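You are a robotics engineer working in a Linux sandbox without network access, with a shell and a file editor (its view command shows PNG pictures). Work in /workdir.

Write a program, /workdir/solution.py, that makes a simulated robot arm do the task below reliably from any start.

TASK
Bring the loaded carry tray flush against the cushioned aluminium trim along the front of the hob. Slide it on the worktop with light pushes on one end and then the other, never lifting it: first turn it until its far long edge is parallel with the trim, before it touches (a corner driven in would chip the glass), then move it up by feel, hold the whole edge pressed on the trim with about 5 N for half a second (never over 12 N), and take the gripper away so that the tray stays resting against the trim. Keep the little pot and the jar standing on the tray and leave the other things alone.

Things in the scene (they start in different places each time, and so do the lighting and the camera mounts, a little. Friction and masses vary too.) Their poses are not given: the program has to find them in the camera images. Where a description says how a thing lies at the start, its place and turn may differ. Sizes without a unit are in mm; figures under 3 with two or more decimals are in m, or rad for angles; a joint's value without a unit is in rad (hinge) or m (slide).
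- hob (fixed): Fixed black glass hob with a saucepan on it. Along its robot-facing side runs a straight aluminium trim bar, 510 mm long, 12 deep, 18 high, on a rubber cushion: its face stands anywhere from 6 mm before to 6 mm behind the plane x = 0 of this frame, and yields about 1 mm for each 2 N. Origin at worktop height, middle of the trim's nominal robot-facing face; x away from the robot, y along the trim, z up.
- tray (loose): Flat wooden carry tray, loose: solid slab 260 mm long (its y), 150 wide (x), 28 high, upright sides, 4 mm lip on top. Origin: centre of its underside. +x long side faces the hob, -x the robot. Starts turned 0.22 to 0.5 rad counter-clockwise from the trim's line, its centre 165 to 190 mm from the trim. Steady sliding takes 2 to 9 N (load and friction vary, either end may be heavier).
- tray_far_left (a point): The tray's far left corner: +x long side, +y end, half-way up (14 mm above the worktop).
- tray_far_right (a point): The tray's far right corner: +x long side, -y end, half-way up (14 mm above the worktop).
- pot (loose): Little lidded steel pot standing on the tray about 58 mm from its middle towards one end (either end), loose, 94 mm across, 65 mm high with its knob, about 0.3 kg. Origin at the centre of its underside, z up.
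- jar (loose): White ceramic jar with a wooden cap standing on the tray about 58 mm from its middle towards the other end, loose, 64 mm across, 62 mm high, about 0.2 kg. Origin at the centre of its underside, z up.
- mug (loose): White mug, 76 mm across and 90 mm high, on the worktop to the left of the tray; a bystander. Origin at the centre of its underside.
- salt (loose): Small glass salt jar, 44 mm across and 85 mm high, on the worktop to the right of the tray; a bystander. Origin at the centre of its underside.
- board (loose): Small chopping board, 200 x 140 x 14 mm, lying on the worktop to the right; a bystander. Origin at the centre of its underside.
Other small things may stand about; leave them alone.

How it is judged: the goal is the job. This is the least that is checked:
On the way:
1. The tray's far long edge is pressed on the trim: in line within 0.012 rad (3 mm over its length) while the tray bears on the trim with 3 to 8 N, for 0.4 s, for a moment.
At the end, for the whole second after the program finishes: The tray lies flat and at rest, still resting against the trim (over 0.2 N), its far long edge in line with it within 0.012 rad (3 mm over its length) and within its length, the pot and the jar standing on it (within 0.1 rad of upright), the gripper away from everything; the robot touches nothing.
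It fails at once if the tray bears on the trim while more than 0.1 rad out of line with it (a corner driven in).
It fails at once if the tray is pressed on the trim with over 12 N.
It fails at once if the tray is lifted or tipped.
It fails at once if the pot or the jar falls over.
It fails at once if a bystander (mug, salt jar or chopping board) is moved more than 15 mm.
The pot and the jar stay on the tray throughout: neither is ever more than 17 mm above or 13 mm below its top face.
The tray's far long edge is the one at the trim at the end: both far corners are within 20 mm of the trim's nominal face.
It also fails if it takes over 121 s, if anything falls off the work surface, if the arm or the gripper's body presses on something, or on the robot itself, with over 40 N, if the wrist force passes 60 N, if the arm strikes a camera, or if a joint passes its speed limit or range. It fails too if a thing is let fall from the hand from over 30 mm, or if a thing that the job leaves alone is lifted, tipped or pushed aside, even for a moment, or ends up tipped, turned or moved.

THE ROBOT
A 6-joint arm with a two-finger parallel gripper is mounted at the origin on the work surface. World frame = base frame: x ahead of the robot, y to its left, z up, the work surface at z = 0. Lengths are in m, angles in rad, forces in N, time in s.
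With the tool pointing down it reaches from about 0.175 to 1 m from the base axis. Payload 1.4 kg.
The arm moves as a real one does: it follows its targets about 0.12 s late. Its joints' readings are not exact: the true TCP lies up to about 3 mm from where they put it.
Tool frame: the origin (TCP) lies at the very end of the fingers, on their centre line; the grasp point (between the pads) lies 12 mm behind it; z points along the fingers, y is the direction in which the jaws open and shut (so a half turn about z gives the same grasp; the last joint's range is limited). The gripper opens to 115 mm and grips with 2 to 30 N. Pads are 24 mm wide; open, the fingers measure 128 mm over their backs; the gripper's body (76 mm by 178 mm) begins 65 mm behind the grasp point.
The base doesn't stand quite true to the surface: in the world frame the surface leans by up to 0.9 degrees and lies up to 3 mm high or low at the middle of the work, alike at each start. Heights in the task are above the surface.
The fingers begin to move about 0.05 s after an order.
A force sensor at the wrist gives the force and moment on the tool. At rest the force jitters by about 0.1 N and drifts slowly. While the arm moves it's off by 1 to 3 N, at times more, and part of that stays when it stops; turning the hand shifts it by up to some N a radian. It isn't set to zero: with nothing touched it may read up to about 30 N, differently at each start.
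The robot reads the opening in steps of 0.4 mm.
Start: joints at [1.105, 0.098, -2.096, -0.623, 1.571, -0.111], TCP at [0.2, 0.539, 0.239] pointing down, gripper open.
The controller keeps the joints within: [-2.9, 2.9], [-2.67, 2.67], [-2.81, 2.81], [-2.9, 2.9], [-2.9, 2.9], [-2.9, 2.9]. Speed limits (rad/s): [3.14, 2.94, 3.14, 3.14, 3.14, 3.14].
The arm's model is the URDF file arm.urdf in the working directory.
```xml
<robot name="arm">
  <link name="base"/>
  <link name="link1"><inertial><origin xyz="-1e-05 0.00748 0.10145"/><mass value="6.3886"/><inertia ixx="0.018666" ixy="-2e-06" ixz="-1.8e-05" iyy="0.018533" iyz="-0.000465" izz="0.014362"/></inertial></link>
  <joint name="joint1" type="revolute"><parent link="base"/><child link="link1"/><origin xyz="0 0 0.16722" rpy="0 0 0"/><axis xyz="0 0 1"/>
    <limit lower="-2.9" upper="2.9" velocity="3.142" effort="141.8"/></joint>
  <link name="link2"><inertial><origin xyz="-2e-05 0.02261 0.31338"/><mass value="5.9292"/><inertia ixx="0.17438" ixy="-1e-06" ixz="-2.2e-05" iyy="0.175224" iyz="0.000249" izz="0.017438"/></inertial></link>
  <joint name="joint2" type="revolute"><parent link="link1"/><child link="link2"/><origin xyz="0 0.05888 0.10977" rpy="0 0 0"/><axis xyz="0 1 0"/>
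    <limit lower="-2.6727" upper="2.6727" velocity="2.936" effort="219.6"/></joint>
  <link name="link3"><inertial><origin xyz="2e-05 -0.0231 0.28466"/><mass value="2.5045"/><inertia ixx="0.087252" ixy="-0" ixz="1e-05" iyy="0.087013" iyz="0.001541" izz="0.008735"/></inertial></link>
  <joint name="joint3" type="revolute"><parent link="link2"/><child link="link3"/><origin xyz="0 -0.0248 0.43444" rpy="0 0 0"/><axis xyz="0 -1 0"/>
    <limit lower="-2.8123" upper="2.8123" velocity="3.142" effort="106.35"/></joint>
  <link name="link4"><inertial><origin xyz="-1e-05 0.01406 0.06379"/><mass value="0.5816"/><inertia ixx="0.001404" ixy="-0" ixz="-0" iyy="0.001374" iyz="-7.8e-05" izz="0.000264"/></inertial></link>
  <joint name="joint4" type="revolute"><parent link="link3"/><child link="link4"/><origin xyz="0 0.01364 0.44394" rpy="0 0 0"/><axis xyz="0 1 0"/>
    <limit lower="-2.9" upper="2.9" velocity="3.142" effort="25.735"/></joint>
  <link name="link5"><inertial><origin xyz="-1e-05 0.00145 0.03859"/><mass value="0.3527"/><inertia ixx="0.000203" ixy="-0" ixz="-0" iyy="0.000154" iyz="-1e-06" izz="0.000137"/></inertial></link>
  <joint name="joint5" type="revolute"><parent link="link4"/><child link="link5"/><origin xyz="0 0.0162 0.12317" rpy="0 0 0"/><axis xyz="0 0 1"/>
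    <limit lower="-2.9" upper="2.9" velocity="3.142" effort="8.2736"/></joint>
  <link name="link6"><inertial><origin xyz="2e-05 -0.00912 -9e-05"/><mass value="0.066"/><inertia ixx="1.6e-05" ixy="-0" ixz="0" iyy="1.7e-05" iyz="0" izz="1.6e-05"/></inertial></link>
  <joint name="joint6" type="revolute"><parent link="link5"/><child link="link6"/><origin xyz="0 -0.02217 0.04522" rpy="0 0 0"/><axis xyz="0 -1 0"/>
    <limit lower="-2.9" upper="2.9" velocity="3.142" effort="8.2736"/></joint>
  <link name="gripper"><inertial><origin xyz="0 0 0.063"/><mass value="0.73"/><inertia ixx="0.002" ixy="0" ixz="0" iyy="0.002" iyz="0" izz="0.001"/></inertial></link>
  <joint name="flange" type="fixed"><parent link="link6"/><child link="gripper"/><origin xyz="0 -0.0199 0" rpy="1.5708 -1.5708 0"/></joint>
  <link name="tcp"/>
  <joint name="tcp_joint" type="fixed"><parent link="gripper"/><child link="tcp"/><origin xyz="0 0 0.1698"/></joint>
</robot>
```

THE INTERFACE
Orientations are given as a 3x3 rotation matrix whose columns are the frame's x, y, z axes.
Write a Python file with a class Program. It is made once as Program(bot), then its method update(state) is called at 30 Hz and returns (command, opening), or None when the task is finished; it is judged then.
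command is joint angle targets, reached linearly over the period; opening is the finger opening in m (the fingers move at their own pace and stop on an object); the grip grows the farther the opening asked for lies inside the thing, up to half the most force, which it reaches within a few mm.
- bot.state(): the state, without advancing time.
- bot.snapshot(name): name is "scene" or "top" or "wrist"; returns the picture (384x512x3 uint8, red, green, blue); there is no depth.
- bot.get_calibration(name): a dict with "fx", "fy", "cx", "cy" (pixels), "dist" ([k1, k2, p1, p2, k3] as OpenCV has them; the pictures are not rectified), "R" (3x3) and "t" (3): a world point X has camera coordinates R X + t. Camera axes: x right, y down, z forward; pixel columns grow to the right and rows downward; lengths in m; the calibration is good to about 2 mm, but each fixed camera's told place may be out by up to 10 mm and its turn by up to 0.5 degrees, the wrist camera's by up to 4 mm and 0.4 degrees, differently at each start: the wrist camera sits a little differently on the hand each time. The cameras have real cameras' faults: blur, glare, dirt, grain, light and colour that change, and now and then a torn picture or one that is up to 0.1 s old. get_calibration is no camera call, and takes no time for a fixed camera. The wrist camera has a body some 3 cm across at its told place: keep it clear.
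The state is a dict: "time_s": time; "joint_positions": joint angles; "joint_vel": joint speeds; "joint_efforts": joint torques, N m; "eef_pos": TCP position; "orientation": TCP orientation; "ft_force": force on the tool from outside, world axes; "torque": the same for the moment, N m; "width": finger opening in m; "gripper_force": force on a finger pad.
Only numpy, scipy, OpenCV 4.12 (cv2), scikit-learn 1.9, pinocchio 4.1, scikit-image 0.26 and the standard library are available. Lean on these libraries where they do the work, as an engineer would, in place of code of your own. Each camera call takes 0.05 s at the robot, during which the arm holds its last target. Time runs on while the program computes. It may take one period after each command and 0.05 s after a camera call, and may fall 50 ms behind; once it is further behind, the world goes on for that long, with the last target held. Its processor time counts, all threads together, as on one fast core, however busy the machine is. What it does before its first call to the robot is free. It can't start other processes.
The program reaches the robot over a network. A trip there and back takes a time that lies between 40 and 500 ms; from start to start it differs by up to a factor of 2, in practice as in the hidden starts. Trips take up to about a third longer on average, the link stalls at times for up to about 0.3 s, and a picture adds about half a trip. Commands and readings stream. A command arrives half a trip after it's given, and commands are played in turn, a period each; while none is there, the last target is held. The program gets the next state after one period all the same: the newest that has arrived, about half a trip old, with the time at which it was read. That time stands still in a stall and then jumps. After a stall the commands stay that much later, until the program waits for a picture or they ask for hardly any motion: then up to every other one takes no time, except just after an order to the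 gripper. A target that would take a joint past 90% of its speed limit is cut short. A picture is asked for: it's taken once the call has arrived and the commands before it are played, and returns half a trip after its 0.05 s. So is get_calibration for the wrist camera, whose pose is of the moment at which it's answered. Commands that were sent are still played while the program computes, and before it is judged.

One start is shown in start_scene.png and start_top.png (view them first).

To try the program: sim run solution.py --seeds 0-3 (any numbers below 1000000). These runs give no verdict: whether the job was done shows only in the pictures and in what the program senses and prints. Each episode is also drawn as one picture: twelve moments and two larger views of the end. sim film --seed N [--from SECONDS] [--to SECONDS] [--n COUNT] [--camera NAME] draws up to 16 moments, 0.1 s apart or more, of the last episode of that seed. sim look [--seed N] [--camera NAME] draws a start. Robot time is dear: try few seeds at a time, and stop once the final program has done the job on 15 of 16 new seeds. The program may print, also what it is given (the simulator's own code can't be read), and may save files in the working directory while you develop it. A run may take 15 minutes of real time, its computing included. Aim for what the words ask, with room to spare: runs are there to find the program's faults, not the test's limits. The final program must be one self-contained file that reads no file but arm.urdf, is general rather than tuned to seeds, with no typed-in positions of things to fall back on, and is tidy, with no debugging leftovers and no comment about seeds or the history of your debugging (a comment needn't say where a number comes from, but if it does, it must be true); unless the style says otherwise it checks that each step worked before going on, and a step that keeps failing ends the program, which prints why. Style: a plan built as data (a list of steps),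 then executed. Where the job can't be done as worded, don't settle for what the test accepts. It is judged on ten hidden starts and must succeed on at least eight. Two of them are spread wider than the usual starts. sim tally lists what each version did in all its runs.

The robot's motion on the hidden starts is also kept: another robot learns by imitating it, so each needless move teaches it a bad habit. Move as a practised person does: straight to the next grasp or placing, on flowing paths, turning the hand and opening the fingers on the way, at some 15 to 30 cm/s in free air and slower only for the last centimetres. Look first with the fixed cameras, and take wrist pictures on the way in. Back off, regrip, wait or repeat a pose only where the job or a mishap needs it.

View /workdir/start_scene.png

View /workdir/start_top.png

```bash
cd /workdir; ls -la; sim --help; sim run --help; sim look --help; sim film --help; nproc; cat arm.urdf | head -5
```

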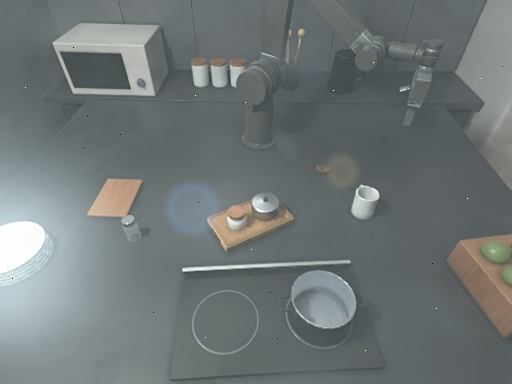

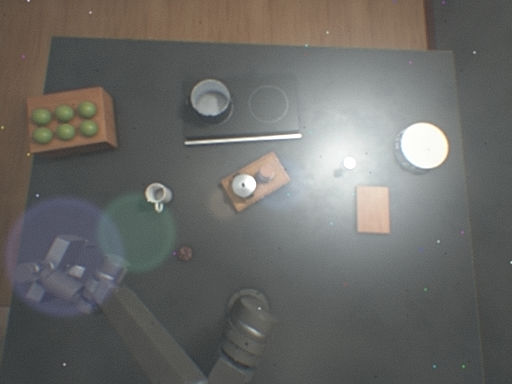

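```text
total 452
drwxr-xr-x  3 agent agent   4096 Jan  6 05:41 .
drwxr-xr-x 23 root  root    4096 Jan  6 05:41 ..
-rw-r--r--  1 agent agent   3050 Jan  1  1970 arm.urdf
drwxr-xr-x  2 agent agent   4096 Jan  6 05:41 pics
-rw-r--r--  1 agent agent 174651 Jan  1  1970 start_scene.png
-rw-r--r--  1 agent agent 266488 Jan  1  1970 start_top.png
usage: sim [-h] {run,look,film,tally} ...

positional arguments:
  {run,look,film,tally}

options:
  -h, --help            show this help message and exit
usage: sim run [-h] [--seeds SEEDS] [--film] program

positional arguments:
  program

options:
  -h, --help     show this help message and exit
  --seeds SEEDS
  --film
usage: sim look [-h] [--seed SEED] [--camera CAMERA]

options:
  -h, --help       show this help message and exit
  --seed SEED
  --camera CAMERA
usage: sim film [-h] [--seed SEED] [--from START] [--to STOP] [--n N]
                [--camera CAMERA]

options:
  -h, --help       show this help message and exit
  --seed SEED
  --from START
  --to STOP
  --n N
  --camera CAMERA
4
<robot name="arm">
  <link name="base"/>
  <link name="link1"><inertial><origin xyz="-1e-05 0.00748 0.10145"/><mass value="6.3886"/><inertia ixx="0.018666" ixy="-2e-06" ixz="-1.8e-05" iyy="0.018533" iyz="-0.000465" izz="0.014362"/></inertial></link>
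  <joint name="joint1" type="revolute"><parent link="base"/><child link="link1"/><origin xyz="0 0 0.16722" rpy="0 0 0"/><axis xyz="0 0 1"/>
    <limit lower="-2.9" upper="2.9" velocity="3.142" effort="141.8"/></joint>
```

```bash
cd /workdir; for s in 1 2 3 4 5 6; do sim look --seed $s --camera top; sim look --seed $s --camera scene; done; sim look --seed 1 --camera wrist; ls pics; sim tally
```

```text
picture: /workdir/pics/look_1.png
picture: /workdir/pics/look_2.png
picture: /workdir/pics/look_3.png
picture: /workdir/pics/look_4.png
picture: /workdir/pics/look_5.png
picture: /workdir/pics/look_6.png
picture: /workdir/pics/look_7.png
picture: /workdir/pics/look_8.png
picture: /workdir/pics/look_9.png
picture: /workdir/pics/look_10.png
picture: /workdir/pics/look_11.png
picture: /workdir/pics/look_12.png
picture: /workdir/pics/look_13.png
look_1.png
look_10.png
look_11.png
look_12.png
look_13.png
look_2.png
look_3.png
look_4.png
look_5.png
look_6.png
look_7.png
look_8.png
look_9.png
no runs yet
```

```bash
cd /workdir; cat > mont.py <<'E'
import cv2,sys,numpy as np
def mont(ims,c,out):
    ims=list(ims)
    while len(ims)%c: ims.append(np.zeros_like(ims[0]))
    cv2.imwrite(out,np.vstack([np.hstack(ims[i:i+c]) for i in range(0,len(ims),c)]))
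if __name__=="__main__":
    mont([cv2.imread(f) for f in sys.argv[3:]],int(sys.argv[2]),sys.argv[1])
E
python3 mont.py a.png 3 pics/look_{1,3,5,7,9,11}.png; python3 mont.py b.png 3 pics/look_{2,4,6,8,10,12}.png; python3 -c "import matplotlib"
```

View /workdir/a.png

View /workdir/b.png

View /workdir/pics/look_13.png

```text
Traceback (most recent call last):
  File "<string>", line 1, in <module>
    import matplotlib
ModuleNotFoundError: No module named 'matplotlib'
```

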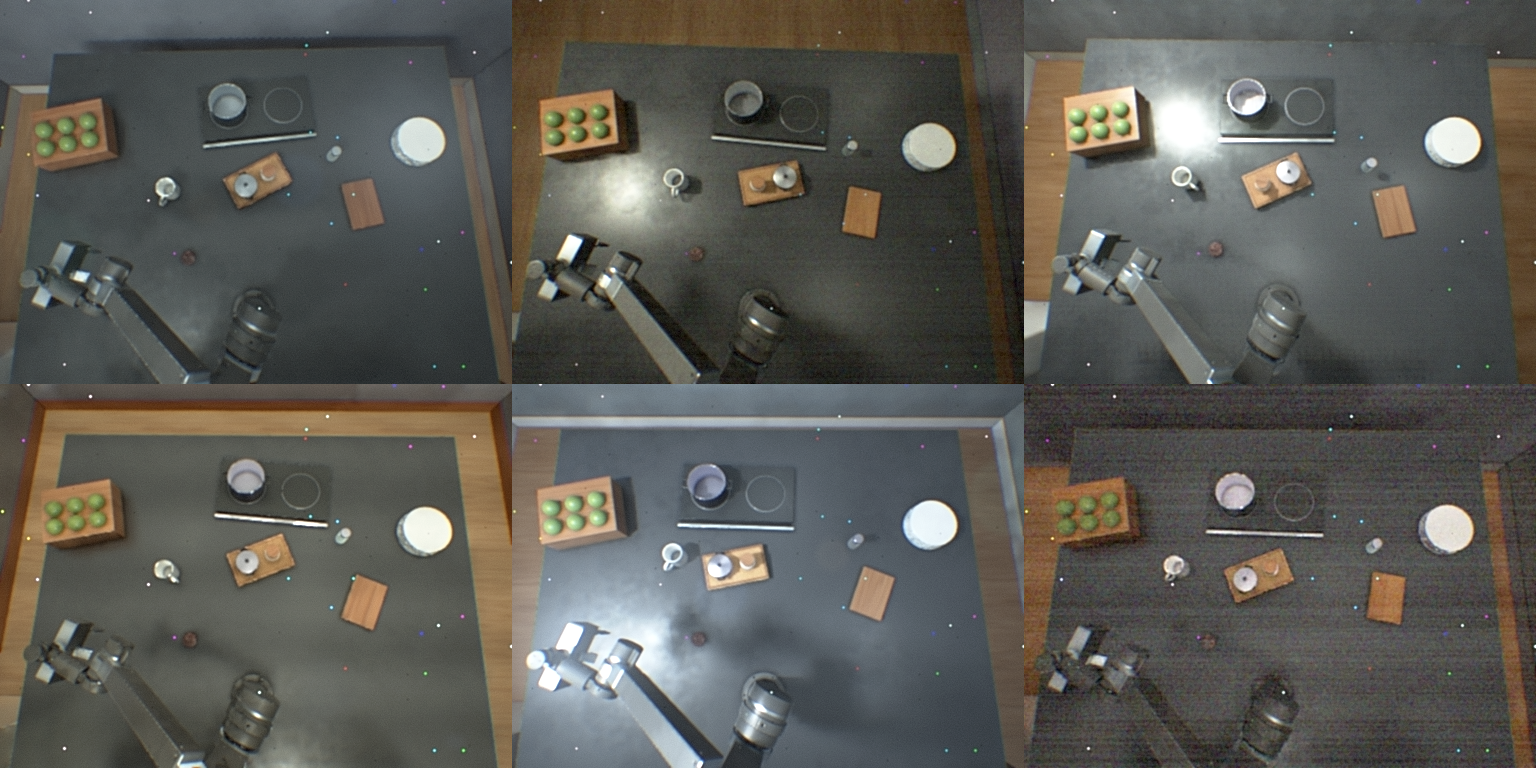

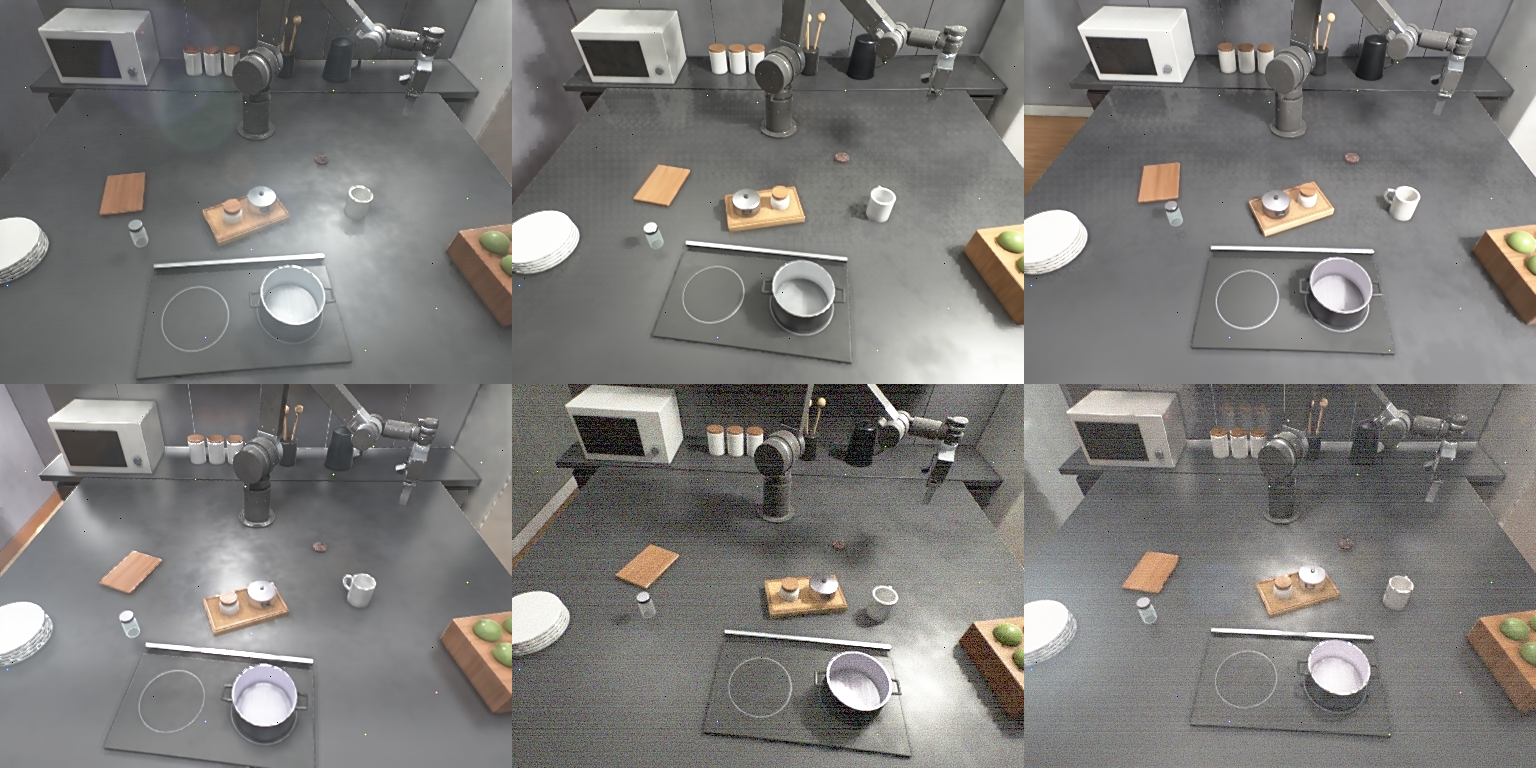

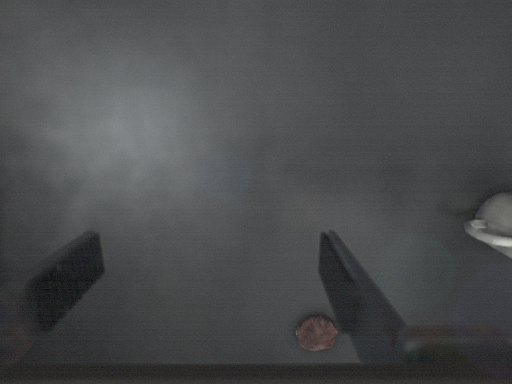

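```bash
cd /workdir; mkdir -p d; cat > probe.py <<'E'
import numpy as np, pickle, time, os
np.set_printoptions(precision=4,suppress=True)
class Program:
    def __init__(s,bot):
        s.bot=bot; s.n=0
    def update(s,st):
        s.n+=1
        if s.n==1:
            print(st); D={'st':st}
            for c in ['top','scene','wrist']:
                D[c]=[]
                for i in range(2):
                    D[c].append(s.bot.snapshot(c)); print(c,s.bot.state()['time_s'])
                D[c+'_cal']=k=s.bot.get_calibration(c); print(k,-np.array(k['R']).T@k['t'],s.bot.state()['time_s'])
            R=np.array(st['orientation']);print(R.T@np.array(k['R']).T, R.T@(-np.array(k['R']).T@k['t']-st['eef_pos']))
            pickle.dump(D,open('d/probe_%d.pkl'%(int(D['top'][0].sum())),'wb'))
        print(st['time_s'],st['ft_force'],st['torque'])
        if s.n>6: return None
        return st['joint_positions'],0.115
E
sim run probe.py --seeds 1-2; ls d
```

```text
seed 1: ran (3.58 s)
  peaks (forces smoothed over 0.04 s; joint_speed as a share of its limit): {'wrist_N': 0.03, 'joint_speed': 0.0}
  printed:
    {'time_s': 0.0, 'joint_positions': array([ 1.1046,  0.0986, -2.0971, -0.6224,  1.5708, -0.1114]), 'joint_vel': array([-0.0001,  0.0001, -0.0009,  0.0002,  0.0008,  0.0005]), 'joint_efforts': array([  0.1044, -17.8282,  14.0334,  -2.2746,   0.0043,   0.0048]), 'eef_pos': array([0.1994, 0.5385, 0.2373]), 'orientation': array([[ 0.3474,  0.9377, -0.0011],
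           [ 0.9377, -0.3474, -0.0022],
           [-0.0025, -0.0003, -1.    ]]), 'ft_force': array([ 0.6377, -4.2031, -1.8887]), 'torque': array([-0.0363,  0.0228, -0.047 ]), 'gripper_force': 0.0, 'width': 0.11493899999999999}
    top 0.2083
    top 0.5167
    {'fx': 277.58933333333334, 'fy': 277.58933333333334, 'cx': 257.548, 'cy': 188.236, 'dist': array([0., 0., 0., 0., 0.]), 'R': array([[-0.0197, -0.9998, -0.0102],
           [-0.9812,  0.0212, -0.1919],
           [ 0.192 ,  0.0062, -0.9814]]), 't': array([-0.0047,  0.4909,  1.1191])} [ 0.2666 -0.0221  1.1924] 0.5167
    scene 0.8083
    scene 1.1333
    {'fx': 330.72, 'fy': 330.72, 'cx': 251.74, 'cy': 197.9, 'dist': array([0.05, 0.  , 0.  , 0.  , 0.  ]), 'R': array([[-0.0176,  0.9998,  0.012 ],
           [ 0.712 ,  0.0209, -0.7018],
           [-0.7019, -0.0038, -0.7123]]), 't': array([ 0.0177, -0.3215,  1.513 ])} [ 1.2912 -0.0052  0.8518] 1.1333
    wrist 1.4417
    wrist 1.7333
    {'fx': 311.04, 'fy': 310.752, 'cx': 256.26, 'cy': 193.084, 'dist': array([-0.0533,  0.0614, -0.0001,  0.0003, -0.0201]), 'R': array([[ 0.9377, -0.3475, -0.0009],
           [-0.3344, -0.9031,  0.2696],
           [-0.0945, -0.2525, -0.963 ]]), 't': array([-0.0206,  0.5177,  0.5465])} [0.244  0.5984 0.3866] 1.9
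    [[-0.     -0.9636 -0.2672]
     [ 1.      0.0001 -0.0006]
     [ 0.0006 -0.2672  0.9636]] [ 0.0713  0.021  -0.1495]
    0.0 [ 0.6377 -4.2031 -1.8887] [-0.0363  0.0228 -0.047 ]
    1.9333 [ 0.682  -4.3236 -2.0495] [-0.0519  0.03   -0.0444]
    1.975 [ 0.6753 -4.3547 -1.9187] [-0.0549  0.0183 -0.0464]
    2.0 [ 0.6917 -4.2689 -1.8705] [-0.0365  0.0062 -0.0535]
    2.0333 [ 0.7633 -4.1924 -1.8489] [-0.0437  0.0209 -0.0523]
    2.0667 [ 0.4574 -4.1019 -1.8721] [-0.0478  0.0245 -0.0533]
    2.0917 [ 0.6362 -4.1749 -1.9262] [-0.0383  0.0138 -0.0537]
seed 2: ran (3.61 s)
  peaks (forces smoothed over 0.04 s; joint_speed as a share of its limit): {'wrist_N': 0.03, 'joint_speed': 0.0}
  printed:
    {'time_s': 0.0, 'joint_positions': array([ 1.1046,  0.0986, -2.0971, -0.6224,  1.5708, -0.1114]), 'joint_vel': array([-0.0002, -0.0003, -0.    ,  0.0004,  0.0006, -0.0005]), 'joint_efforts': array([  0.1033, -17.8327,  14.0306,  -2.2755,  -0.0009,  -0.0037]), 'eef_pos': array([0.1994, 0.5385, 0.2373]), 'orientation': array([[ 0.3474,  0.9377, -0.0011],
           [ 0.9377, -0.3474, -0.0023],
           [-0.0025, -0.0003, -1.    ]]), 'ft_force': array([-0.1724, -1.5732, -6.2918]), 'torque': array([ 0.0551,  0.0865, -0.0216]), 'gripper_force': 0.0, 'width': 0.11493899999999999}
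    top 0.2167
    top 0.525
    {'fx': 277.58933333333334, 'fy': 277.58933333333334, 'cx': 257.548, 'cy': 188.236, 'dist': array([0., 0., 0., 0., 0.]), 'R': array([[ 0.0136, -0.9996,  0.0238],
           [-0.9819, -0.0178, -0.1888],
           [ 0.1891, -0.0208, -0.9817]]), 't': array([-0.0395,  0.5032,  1.1269])} [ 0.2815 -0.007   1.2023] 0.525
    scene 0.8333
    scene 1.1333
    {'fx': 330.72, 'fy': 330.72, 'cx': 251.74, 'cy': 197.9, 'dist': array([0.05, 0.  , 0.  , 0.  , 0.  ]), 'R': array([[-0.0554,  0.9984, -0.0097],
           [ 0.7193,  0.0332, -0.6939],
           [-0.6925, -0.0454, -0.72  ]]), 't': array([ 0.0564, -0.3313,  1.5352])} [1.3046 0.0244 0.876 ] 1.1333
    wrist 1.4417
    wrist 1.7333
    {'fx': 311.04, 'fy': 310.752, 'cx': 256.26, 'cy': 193.084, 'dist': array([-0.0533,  0.0614, -0.0001,  0.0003, -0.0201]), 'R': array([[ 0.9377, -0.3475, -0.0009],
           [-0.3344, -0.9031,  0.2696],
           [-0.0945, -0.2525, -0.963 ]]), 't': array([-0.0206,  0.5177,  0.5465])} [0.244  0.5984 0.3866] 1.9167
    [[-0.0001 -0.9636 -0.2672]
     [ 1.      0.0001 -0.0006]
     [ 0.0006 -0.2672  0.9636]] [ 0.0713  0.021  -0.1495]
    0.0 [-0.1724 -1.5732 -6.2918] [ 0.0551  0.0865 -0.0216]
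    1.95 [-0.2033 -1.6836 -6.2127] [ 0.0591  0.0776 -0.0256]
    1.9833 [-0.1711 -1.5328 -6.0968] [ 0.0465  0.0894 -0.0232]
    2.0167 [-0.2591 -1.6343 -6.1986] [ 0.0461  0.0762 -0.0214]
    2.0333 [-0.1692 -1.7044 -6.2819] [ 0.0678  0.0858 -0.0208]
    2.075 [-0.2918 -1.5035 -6.2875] [ 0.0543  0.0777 -0.0328]
    2.1167 [-0.107  -1.54   -6.2762] [ 0.0653  0.0775 -0.0213]
seed 1 drawn, picture: /workdir/pics/film_2_1.png
seed 2 drawn, picture: /workdir/pics/film_2_2.png
2 run
probe_41692904.pkl
probe_46928837.pkl
```

```bash
cd /workdir; cat > probe2.py <<'E'
import numpy as np, pickle, pinocchio as pin
from scipy.spatial.transform import Rotation as Ro, Slerp
np.set_printoptions(precision=4,suppress=True)
class Program:
    def __init__(s,bot):
        s.m=pin.buildModelFromUrdf('arm.urdf'); s.d=s.m.createData(); s.f=s.m.getFrameId('tcp')
        s.bot=bot; s.g=s.run(); s.log=[]
    def ik(s,p,R):
        q=s.q.copy(); T=pin.SE3(R,p)
        for i in range(5):
            pin.framesForwardKinematics(s.m,s.d,q)
            e=pin.log(s.d.oMf[s.f].actInv(T)).vector
            q=q+np.linalg.solve(pin.computeFrameJacobian(s.m,s.d,q,s.f),e)
        s.q=q;return q
    def move(s,p,R,T,lin=False):
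        sl=Slerp([0,1],Ro.from_matrix([s.R,R])); p0=s.p; n=int(T*30)
        for i in range(1,n+1):
            u=i/n
            if not lin: u=min(1,u**3*(10-15*u+6*u*u))
            s.p=p0+(np.array(p)-p0)*u; s.R=sl(u).as_matrix()
            yield s.ik(s.p,s.R),0.115
    def run(s):
        st=s.st; s.q=st['joint_positions']; s.p=st['eef_pos']; s.R=st['orientation']; D={}
        def snap(c,n): D[n]=(s.bot.snapshot(c),s.bot.get_calibration(c),s.bot.state())
        snap('top','top');snap('scene','scene')
        R0=np.diag([1.,-1,-1]); R1=Ro.from_euler('y',-0.43).as_matrix()@R0
        yield from s.move([.45,.1,.21],R1,2.2)
        yield from s.move([.45,.1,.21],R1,.15)
        snap('wrist','hover')
        if FULL:
            yield from s.move([.36,.06,.12],R0,1.2)
            yield from s.move([.36,.06,.12],R0,1)
            yield from s.move([.42,.10,.12],R0,1.5)
            yield from s.move([.42,.10,.12],R0,1)
            snap('wrist','low')
            yield from s.move([.415,.02,.12],R0,.7)
            yield from s.move([.415,.02,.12],R0,.7)
            yield from s.move([.455,.02,.12],R0,1.4,True)
            yield from s.move([.47,.02,.12],R0,3,True)
            yield from s.move([.47,.02,.12],R0,1,True)
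        D['log']=s.log
        n='d/p2_%d.pkl'%int(D['top'][0].sum());print(n)
        pickle.dump(D,open(n,'wb'))
    def update(s,st):
        s.st=st
        r=next(s.g,None); s.log.append((st,s.p.copy())); return r
FULL=True
E
sim run probe2.py --seeds 0; sed -i 's/FULL=True/FULL=False/' probe2.py; sim run probe2.py --seeds 1-8 | grep pkl
```

```text
seed 0: ran (17.01 s)
  peaks (forces smoothed over 0.04 s; joint_speed as a share of its limit): {'wrist_N': 0.72, 'joint_speed': 0.3}
  printed:
    d/p2_69290486.pkl
seed 0 drawn, picture: /workdir/pics/film_3_0.png
1 run
    d/p2_46928837.pkl
    d/p2_41692904.pkl
    d/p2_60674411.pkl
    d/p2_54668462.pkl
    d/p2_68020676.pkl
    d/p2_45962475.pkl
    d/p2_56831807.pkl
    d/p2_23436968.pkl
```

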